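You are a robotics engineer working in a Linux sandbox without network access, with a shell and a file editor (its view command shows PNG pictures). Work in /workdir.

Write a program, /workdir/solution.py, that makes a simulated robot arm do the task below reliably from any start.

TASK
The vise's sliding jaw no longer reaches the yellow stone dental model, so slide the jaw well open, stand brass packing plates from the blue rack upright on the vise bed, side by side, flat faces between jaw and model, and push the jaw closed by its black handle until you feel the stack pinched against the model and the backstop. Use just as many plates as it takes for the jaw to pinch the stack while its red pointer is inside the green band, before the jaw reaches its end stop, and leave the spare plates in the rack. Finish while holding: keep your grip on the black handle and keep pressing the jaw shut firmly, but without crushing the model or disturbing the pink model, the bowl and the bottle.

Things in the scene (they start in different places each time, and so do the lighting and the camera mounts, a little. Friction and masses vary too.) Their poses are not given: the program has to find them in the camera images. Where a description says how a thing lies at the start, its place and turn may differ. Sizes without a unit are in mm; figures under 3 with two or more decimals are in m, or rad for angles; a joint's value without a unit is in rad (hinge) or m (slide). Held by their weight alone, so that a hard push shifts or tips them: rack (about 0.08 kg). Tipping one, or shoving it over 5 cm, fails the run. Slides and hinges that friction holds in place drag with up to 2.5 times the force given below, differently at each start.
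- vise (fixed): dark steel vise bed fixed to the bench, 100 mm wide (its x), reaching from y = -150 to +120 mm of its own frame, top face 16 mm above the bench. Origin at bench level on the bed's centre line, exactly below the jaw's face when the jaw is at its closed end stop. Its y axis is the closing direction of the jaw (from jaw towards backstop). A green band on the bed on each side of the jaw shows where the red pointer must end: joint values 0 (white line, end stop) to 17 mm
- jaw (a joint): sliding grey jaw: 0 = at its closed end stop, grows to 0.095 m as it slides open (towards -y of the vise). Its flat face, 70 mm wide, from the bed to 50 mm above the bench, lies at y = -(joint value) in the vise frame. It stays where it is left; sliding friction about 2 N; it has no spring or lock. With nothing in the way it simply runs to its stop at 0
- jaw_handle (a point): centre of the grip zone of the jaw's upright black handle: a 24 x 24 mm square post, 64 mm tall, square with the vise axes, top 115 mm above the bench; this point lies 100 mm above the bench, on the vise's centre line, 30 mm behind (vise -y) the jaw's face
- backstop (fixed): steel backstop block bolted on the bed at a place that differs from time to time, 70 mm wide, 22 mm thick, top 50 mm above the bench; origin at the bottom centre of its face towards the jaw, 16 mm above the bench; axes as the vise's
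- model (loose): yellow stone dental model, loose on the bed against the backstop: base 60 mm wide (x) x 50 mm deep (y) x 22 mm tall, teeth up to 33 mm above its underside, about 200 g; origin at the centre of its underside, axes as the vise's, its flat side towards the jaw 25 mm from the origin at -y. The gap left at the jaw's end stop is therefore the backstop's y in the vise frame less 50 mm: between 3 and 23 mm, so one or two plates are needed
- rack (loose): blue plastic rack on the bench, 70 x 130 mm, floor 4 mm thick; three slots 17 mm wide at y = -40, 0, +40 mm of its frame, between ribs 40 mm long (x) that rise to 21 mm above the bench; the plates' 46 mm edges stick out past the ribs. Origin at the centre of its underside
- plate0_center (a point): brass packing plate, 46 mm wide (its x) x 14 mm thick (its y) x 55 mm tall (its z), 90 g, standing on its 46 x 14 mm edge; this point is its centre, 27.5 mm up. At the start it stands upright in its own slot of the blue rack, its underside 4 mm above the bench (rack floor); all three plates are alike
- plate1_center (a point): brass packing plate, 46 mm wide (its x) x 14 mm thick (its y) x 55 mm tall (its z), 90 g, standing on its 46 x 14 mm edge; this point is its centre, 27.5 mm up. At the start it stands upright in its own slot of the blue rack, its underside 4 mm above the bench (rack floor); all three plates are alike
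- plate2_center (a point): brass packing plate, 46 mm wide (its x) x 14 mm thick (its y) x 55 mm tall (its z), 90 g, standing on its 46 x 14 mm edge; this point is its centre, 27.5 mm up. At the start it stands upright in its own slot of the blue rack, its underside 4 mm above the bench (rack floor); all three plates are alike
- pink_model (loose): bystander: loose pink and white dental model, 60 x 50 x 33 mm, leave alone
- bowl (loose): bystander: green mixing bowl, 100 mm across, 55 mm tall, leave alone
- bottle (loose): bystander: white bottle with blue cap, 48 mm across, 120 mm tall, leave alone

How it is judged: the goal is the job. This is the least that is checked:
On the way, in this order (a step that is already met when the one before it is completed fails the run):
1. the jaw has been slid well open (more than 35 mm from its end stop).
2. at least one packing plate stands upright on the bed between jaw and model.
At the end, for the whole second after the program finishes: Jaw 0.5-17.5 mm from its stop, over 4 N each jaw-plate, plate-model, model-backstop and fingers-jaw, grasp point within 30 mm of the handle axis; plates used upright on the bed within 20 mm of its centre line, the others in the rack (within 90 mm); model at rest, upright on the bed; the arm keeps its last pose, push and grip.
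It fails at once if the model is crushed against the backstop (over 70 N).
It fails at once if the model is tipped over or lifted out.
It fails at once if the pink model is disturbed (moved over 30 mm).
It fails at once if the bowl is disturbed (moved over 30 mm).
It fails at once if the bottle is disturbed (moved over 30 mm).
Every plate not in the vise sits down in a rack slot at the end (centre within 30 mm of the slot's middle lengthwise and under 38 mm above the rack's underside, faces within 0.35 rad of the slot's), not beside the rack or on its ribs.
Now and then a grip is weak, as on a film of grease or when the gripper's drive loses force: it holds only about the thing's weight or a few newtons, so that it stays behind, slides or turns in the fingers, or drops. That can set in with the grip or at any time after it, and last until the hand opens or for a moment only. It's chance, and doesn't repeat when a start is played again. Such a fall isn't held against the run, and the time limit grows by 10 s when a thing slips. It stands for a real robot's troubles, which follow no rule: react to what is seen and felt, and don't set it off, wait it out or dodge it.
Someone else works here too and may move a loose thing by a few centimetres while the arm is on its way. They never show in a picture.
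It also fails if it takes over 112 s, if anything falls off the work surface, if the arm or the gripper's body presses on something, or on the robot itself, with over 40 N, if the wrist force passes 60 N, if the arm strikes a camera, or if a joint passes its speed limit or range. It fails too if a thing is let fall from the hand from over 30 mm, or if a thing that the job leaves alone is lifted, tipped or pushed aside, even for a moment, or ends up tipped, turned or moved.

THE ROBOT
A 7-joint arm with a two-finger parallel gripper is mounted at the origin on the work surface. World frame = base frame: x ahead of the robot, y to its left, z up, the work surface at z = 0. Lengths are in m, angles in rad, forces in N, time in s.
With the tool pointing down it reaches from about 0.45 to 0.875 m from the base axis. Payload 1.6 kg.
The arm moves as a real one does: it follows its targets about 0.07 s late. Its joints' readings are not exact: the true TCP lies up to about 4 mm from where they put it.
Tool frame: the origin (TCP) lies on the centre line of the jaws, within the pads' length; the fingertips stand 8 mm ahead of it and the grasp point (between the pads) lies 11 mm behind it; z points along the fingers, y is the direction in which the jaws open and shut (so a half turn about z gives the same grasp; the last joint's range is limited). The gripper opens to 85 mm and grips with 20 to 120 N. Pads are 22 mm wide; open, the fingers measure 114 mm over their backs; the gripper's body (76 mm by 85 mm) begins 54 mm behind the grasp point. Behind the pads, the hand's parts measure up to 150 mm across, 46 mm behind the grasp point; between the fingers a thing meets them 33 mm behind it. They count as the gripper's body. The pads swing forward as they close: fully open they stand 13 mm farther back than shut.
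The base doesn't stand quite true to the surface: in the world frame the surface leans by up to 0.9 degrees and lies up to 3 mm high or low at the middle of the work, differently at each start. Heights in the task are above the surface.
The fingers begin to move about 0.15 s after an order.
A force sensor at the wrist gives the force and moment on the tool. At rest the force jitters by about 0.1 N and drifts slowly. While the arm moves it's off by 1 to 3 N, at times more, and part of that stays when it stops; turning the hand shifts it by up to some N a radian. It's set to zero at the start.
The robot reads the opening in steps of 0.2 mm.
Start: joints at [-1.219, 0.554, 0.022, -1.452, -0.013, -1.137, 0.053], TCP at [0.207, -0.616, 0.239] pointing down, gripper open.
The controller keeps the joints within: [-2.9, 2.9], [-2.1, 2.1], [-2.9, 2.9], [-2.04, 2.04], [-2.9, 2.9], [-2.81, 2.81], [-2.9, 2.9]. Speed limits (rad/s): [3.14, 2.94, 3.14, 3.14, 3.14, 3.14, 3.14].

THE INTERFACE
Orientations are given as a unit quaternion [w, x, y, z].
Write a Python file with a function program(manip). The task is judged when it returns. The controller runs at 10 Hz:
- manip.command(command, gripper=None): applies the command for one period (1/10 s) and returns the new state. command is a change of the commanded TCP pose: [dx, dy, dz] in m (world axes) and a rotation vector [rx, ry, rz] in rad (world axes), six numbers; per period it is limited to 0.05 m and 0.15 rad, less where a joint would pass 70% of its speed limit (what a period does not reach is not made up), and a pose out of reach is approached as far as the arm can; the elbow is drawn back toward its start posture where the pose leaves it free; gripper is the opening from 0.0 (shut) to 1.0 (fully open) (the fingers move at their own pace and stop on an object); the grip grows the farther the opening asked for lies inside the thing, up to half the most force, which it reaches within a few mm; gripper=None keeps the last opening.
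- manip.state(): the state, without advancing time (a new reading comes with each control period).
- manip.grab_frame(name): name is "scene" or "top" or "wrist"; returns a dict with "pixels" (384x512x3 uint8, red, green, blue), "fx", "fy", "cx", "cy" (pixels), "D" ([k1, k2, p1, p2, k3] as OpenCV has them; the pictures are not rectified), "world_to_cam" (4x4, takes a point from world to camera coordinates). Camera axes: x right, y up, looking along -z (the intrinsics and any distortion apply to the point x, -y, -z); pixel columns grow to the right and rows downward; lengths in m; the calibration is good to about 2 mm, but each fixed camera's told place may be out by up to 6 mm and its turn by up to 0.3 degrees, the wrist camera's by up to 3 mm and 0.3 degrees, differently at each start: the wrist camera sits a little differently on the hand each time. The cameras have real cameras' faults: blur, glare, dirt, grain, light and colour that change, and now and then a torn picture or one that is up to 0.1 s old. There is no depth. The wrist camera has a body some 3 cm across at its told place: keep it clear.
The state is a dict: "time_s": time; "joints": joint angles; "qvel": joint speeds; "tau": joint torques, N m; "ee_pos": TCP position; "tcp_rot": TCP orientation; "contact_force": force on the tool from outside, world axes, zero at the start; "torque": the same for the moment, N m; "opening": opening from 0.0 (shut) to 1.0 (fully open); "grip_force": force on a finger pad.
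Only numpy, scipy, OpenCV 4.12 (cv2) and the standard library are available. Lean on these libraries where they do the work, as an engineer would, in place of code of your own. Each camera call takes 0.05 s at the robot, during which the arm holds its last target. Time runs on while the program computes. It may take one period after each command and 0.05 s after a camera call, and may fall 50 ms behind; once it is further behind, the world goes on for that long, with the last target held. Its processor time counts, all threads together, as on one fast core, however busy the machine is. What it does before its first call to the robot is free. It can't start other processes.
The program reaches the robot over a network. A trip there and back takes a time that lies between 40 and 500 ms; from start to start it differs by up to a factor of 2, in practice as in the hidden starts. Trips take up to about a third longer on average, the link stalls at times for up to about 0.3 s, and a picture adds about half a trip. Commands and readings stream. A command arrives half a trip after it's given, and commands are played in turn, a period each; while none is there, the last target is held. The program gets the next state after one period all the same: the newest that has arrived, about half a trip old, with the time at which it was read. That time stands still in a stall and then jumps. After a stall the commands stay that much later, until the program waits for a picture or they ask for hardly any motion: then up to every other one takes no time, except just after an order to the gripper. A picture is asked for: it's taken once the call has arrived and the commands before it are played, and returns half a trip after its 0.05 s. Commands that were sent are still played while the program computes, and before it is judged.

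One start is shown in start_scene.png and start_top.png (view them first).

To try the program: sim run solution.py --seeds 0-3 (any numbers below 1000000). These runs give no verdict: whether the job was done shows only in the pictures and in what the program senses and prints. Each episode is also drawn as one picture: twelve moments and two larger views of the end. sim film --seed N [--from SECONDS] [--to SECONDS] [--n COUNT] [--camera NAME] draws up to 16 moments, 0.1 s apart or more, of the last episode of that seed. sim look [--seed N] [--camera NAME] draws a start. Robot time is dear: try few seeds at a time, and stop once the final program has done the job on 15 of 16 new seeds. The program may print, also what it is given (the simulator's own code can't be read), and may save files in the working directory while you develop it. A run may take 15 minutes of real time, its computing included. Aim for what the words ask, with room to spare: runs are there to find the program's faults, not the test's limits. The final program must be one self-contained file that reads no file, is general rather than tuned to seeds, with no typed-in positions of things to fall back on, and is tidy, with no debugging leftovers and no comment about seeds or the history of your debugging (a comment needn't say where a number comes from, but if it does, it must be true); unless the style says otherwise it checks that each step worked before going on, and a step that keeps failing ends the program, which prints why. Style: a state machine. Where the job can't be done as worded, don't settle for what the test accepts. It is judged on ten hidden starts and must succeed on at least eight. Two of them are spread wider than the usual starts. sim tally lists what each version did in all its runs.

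```bash
cd /workdir; ls -la; sim --help; nproc; python3 -c "import cv2, scipy, numpy; print(cv2.__version__, scipy.__version__, numpy.__version__)"
```

View /workdir/start_scene.png

View /workdir/start_top.png

```text
total 448
drwxr-xr-x  3 agent agent   4096 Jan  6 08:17 .
drwxr-xr-x 23 root  root    4096 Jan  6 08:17 ..
drwxr-xr-x  2 agent agent   4096 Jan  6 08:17 pics
-rw-r--r--  1 agent agent 194130 Jan  1  1970 start_scene.png
-rw-r--r--  1 agent agent 249220 Jan  1  1970 start_top.png
usage: sim [-h] {run,look,film,tally} ...

positional arguments:
  {run,look,film,tally}

options:
  -h, --help            show this help message and exit
4
4.12.0 1.16.1 2.3.5
```

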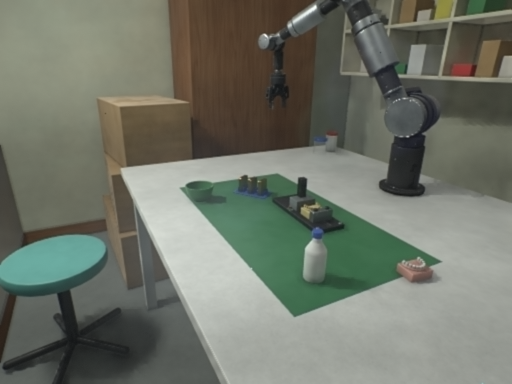

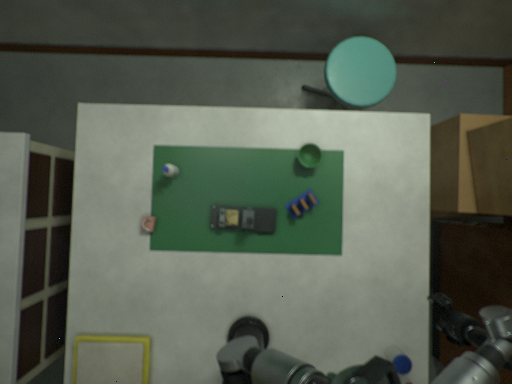

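```bash
cd /workdir; sim run --help; sim look --help; sim film --help; sim tally --help; ls pics; for s in 1 2 3 4 5 6; do sim look --seed $s --camera top; done; sim look --seed 1 --camera wrist; ls pics
```

```text
usage: sim run [-h] [--seeds SEEDS] [--film] program

positional arguments:
  program

options:
  -h, --help     show this help message and exit
  --seeds SEEDS
  --film
usage: sim look [-h] [--seed SEED] [--camera CAMERA]

options:
  -h, --help       show this help message and exit
  --seed SEED
  --camera CAMERA
usage: sim film [-h] [--seed SEED] [--from START] [--to STOP] [--n N]
                [--camera CAMERA]

options:
  -h, --help       show this help message and exit
  --seed SEED
  --from START
  --to STOP
  --n N
  --camera CAMERA
usage: sim tally [-h] [program]

positional arguments:
  program

options:
  -h, --help  show this help message and exit
picture: /workdir/pics/look_1.png
picture: /workdir/pics/look_2.png
picture: /workdir/pics/look_3.png
picture: /workdir/pics/look_4.png
picture: /workdir/pics/look_5.png
picture: /workdir/pics/look_6.png
picture: /workdir/pics/look_7.png
look_1.png
look_2.png
look_3.png
look_4.png
look_5.png
look_6.png
look_7.png
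```

```bash
cd /workdir; python3 -c "
import cv2,numpy as np
im=[cv2.imread(f'pics/look_{i}.png') for i in range(1,8)]
print([i.shape for i in im])
cv2.imwrite('m.png',np.vstack([np.hstack(im[:3]),np.hstack(im[3:6])]))"
```

View /workdir/m.png

View /workdir/pics/look_7.png

```text
[(384, 512, 3), (384, 512, 3), (384, 512, 3), (384, 512, 3), (384, 512, 3), (384, 512, 3), (384, 512, 3)]
```

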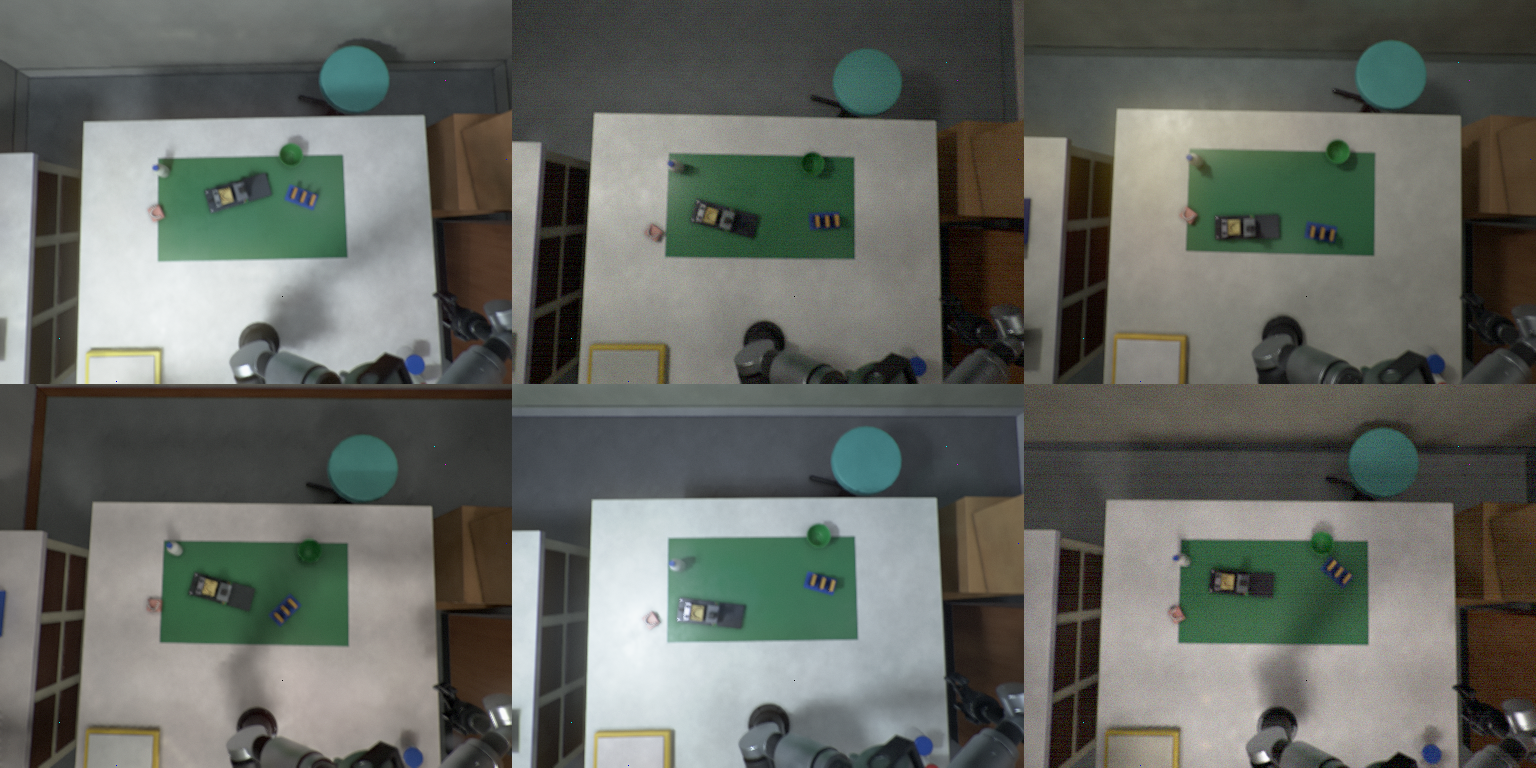

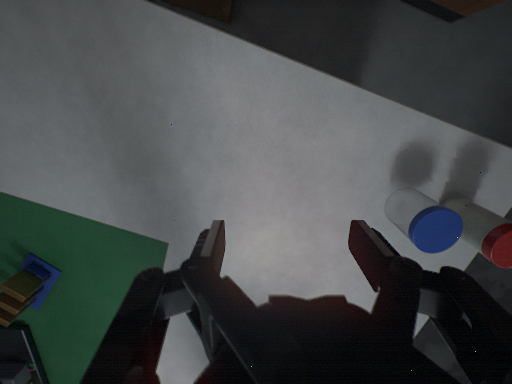

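```bash
cd /workdir; mkdir -p data; cat > probe.py <<'E'
import numpy as np, pickle
np.set_printoptions(precision=4,suppress=True,linewidth=150)
def program(m):
    s=m.state(); print(s)
    out={}
    for n in ('top','scene','wrist'):
        f=m.grab_frame(n); out[n]=f
        print(n,{k:v for k,v in f.items() if k!='pixels'}, m.state()['time_s'])
    from scipy.spatial.transform import Rotation as R
    T=np.eye(4);T[:3,:3]=R.from_quat(s['tcp_rot'],scalar_first=True).as_matrix();T[:3,3]=s['ee_pos']
    print(T);print(np.linalg.inv(T)@np.linalg.inv(out['wrist']['world_to_cam']))
    print(np.linalg.inv(out['top']['world_to_cam']));print(np.linalg.inv(out['scene']['world_to_cam']))
    for i in range(25):
        s=m.command([0.03*(i<8),0.03*(i<8),0,0,0,0],0.0 if i<14 else 1.0); print(s['time_s'],np.array(s['ee_pos']),s['opening'],s['grip_force'],np.array(s['contact_force']))
E
sim run probe.py --seeds 1
```

```text
seed 1: ran (5.04 s)
  peaks (forces smoothed over 0.04 s; joint_speed as a share of its limit): {'wrist_N': 3.85, 'joint_speed': 0.23}
  printed:
    {'time_s': 0.0, 'joints': array([-1.2188,  0.5537,  0.0225, -1.4525, -0.0129, -1.1366,  0.0528]), 'qvel': array([-0.0017, -0.0003,  0.0019,  0.0016,  0.001 ,  0.0011,  0.0007]), 'tau': array([  0.4652, -45.4883,  -1.4514,  12.671 ,  -0.4953,  -0.0167,   0.0092]), 'ee_pos': array([ 0.2067, -0.6158,  0.2389]), 'tcp_rot': array([-0.0003,  0.8119, -0.5838, -0.0004]), 'contact_force': array([0., 0., 0.]), 'torque': array([ 0.0042, -0.0097,  0.0029]), 'grip_force': 0.0, 'opening': 1.0003747072599531}
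    top {'fx': 292.944, 'fy': 292.98400000000004, 'cx': 257.092, 'cy': 187.996, 'D': array([-0.033 ,  0.0374,  0.0003, -0.0001, -0.013 ]), 'world_to_cam': array([[-0.0202, -0.9998, -0.0012,  0.0161],
           [ 0.9976, -0.0202,  0.0659, -0.6347],
           [-0.066 ,  0.0001,  0.9978, -1.2063],
           [ 0.    ,  0.    ,  0.    ,  1.    ]])} 0.2417
    scene {'fx': 340.928, 'fy': 340.928, 'cx': 255.5, 'cy': 191.5, 'D': array([-0.05,  0.06,  0.  ,  0.  ,  0.  ]), 'world_to_cam': array([[-0.8627,  0.5055,  0.0171,  0.5291],
           [-0.1655, -0.3141,  0.9348,  0.0416],
           [ 0.4779,  0.8036,  0.3547, -1.3396],
           [ 0.    ,  0.    ,  0.    ,  1.    ]])} 0.625
    wrist {'fx': 215.808, 'fy': 230.84799999999998, 'cx': 257.74, 'cy': 173.57999999999998, 'D': array([0., 0., 0., 0., 0.]), 'world_to_cam': array([[-0.948 , -0.3183, -0.0013,  0.0241],
           [ 0.3024, -0.8994, -0.3155, -0.5751],
           [ 0.0992, -0.2995,  0.9489, -0.5852],
           [ 0.    ,  0.    ,  0.    ,  1.    ]])} 1.0083
    [[ 0.3183 -0.948  -0.0003  0.2067]
     [-0.948  -0.3183  0.001  -0.6158]
     [-0.0011 -0.     -1.      0.2389]
     [ 0.      0.      0.      1.    ]]
    [[ 0.      0.9493  0.3145  0.0807]
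     [ 1.     -0.0004  0.0012 -0.0236]
     [ 0.0013  0.3145 -0.9493 -0.1351]
     [ 0.      0.      0.      1.    ]]
    [[-0.0202  0.9976 -0.066   0.554 ]
     [-0.9998 -0.0202  0.0001  0.0034]
     [-0.0012  0.0659  0.9978  1.2455]
     [ 0.      0.      0.      1.    ]]
    [[-0.8627 -0.1655  0.4779  1.1036]
     [ 0.5055 -0.3141  0.8036  0.8221]
     [ 0.0171  0.9348  0.3547  0.4272]
     [ 0.      0.      0.      1.    ]]
    1.1083 [ 0.2067 -0.6158  0.2389] 1.0003747072599531 0.0 [-0.1303  0.1183  0.0617]
    1.2 [ 0.2067 -0.6158  0.2389] 1.0003747072599531 0.0 [-0.0948  0.0409 -0.0381]
    1.2917 [ 0.2111 -0.6109  0.2378] 1.0003747072599531 0.0 [-2.8348 -3.3773  1.0344]
    1.3833 [ 0.2361 -0.5843  0.2365] 0.9727400468384074 0.0 [ 0.5337  0.6583 -0.1691]
    1.4667 [ 0.2638 -0.5579  0.2387] 0.8428571428571429 0.0 [ 0.7024  1.1941 -0.8159]
    1.5917 [ 0.302  -0.5204  0.2403] 0.6328337236533957 0.0 [-1.0155  1.5125 -0.7004]
    1.7083 [ 0.3355 -0.4871  0.2403] 0.42281030444964873 0.0 [-0.7792 -0.5578 -0.5522]
    1.8083 [ 0.3647 -0.4579  0.24  ] 0.2376580796252927 0.0 [-0.5111  0.9839  0.9551]
    1.875 [ 0.3848 -0.4378  0.2399] 0.11330210772833722 0.0 [0.0945 0.8763 1.3025]
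    2.0 [ 0.4226 -0.4003  0.2401] 0.0 0.0 [ 0.5329 -0.1694 -0.2492]
    2.1083 [ 0.4483 -0.3735  0.2399] 0.0 0.0 [ 2.5861  3.6157 -0.2486]
    2.2083 [ 0.4487 -0.3735  0.2399] 0.0 0.0 [ 0.6735  0.7729 -0.2038]
    2.3083 [ 0.4462 -0.3764  0.2396] 0.0 0.0 [0.1071 0.0132 0.2453]
    2.4083 [ 0.4455 -0.3775  0.2394] 0.0 0.0 [0.1547 0.0655 0.0056]
    2.5083 [ 0.4452 -0.378   0.2393] 0.0 0.0 [-0.0961  0.2662 -0.0429]
    2.6 [ 0.4454 -0.3778  0.2393] 0.0 0.0 [-0.049   0.1528 -0.1653]
    2.7083 [ 0.446  -0.3772  0.2393] 0.0 0.0 [ 0.0674 -0.0943  0.1279]
    2.8083 [ 0.4464 -0.3767  0.2393] 0.0165807962529274 0.0 [0.0477 0.1714 0.1253]
    2.9083 [ 0.4466 -0.3765  0.2393] 0.18515222482435595 0.0 [-0.0296  0.021   0.0286]
    2.9917 [ 0.4467 -0.3763  0.2393] 0.331615925058548 0.0 [-0.0837  0.0575  0.0563]
    3.1 [ 0.4468 -0.3762  0.2393] 0.5195316159250585 0.0 [-0.1171  0.1694  0.1872]
    3.2083 [ 0.4468 -0.3762  0.2393] 0.707447306791569 0.0 [ 0.1802  0.1227 -0.221 ]
    3.3 [ 0.4468 -0.3762  0.2393] 0.8594379391100703 0.0 [-0.1643 -0.0788  0.08  ]
    3.3917 [ 0.4468 -0.3762  0.2393] 0.9920843091334893 0.0 [0.0247 0.1098 0.1364]
    3.5 [ 0.4468 -0.3762  0.2393] 1.0003747072599531 0.0 [ 0.0406  0.2488 -0.0641]
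seed 1 drawn, picture: /workdir/pics/film_1_1.png
1 run
```

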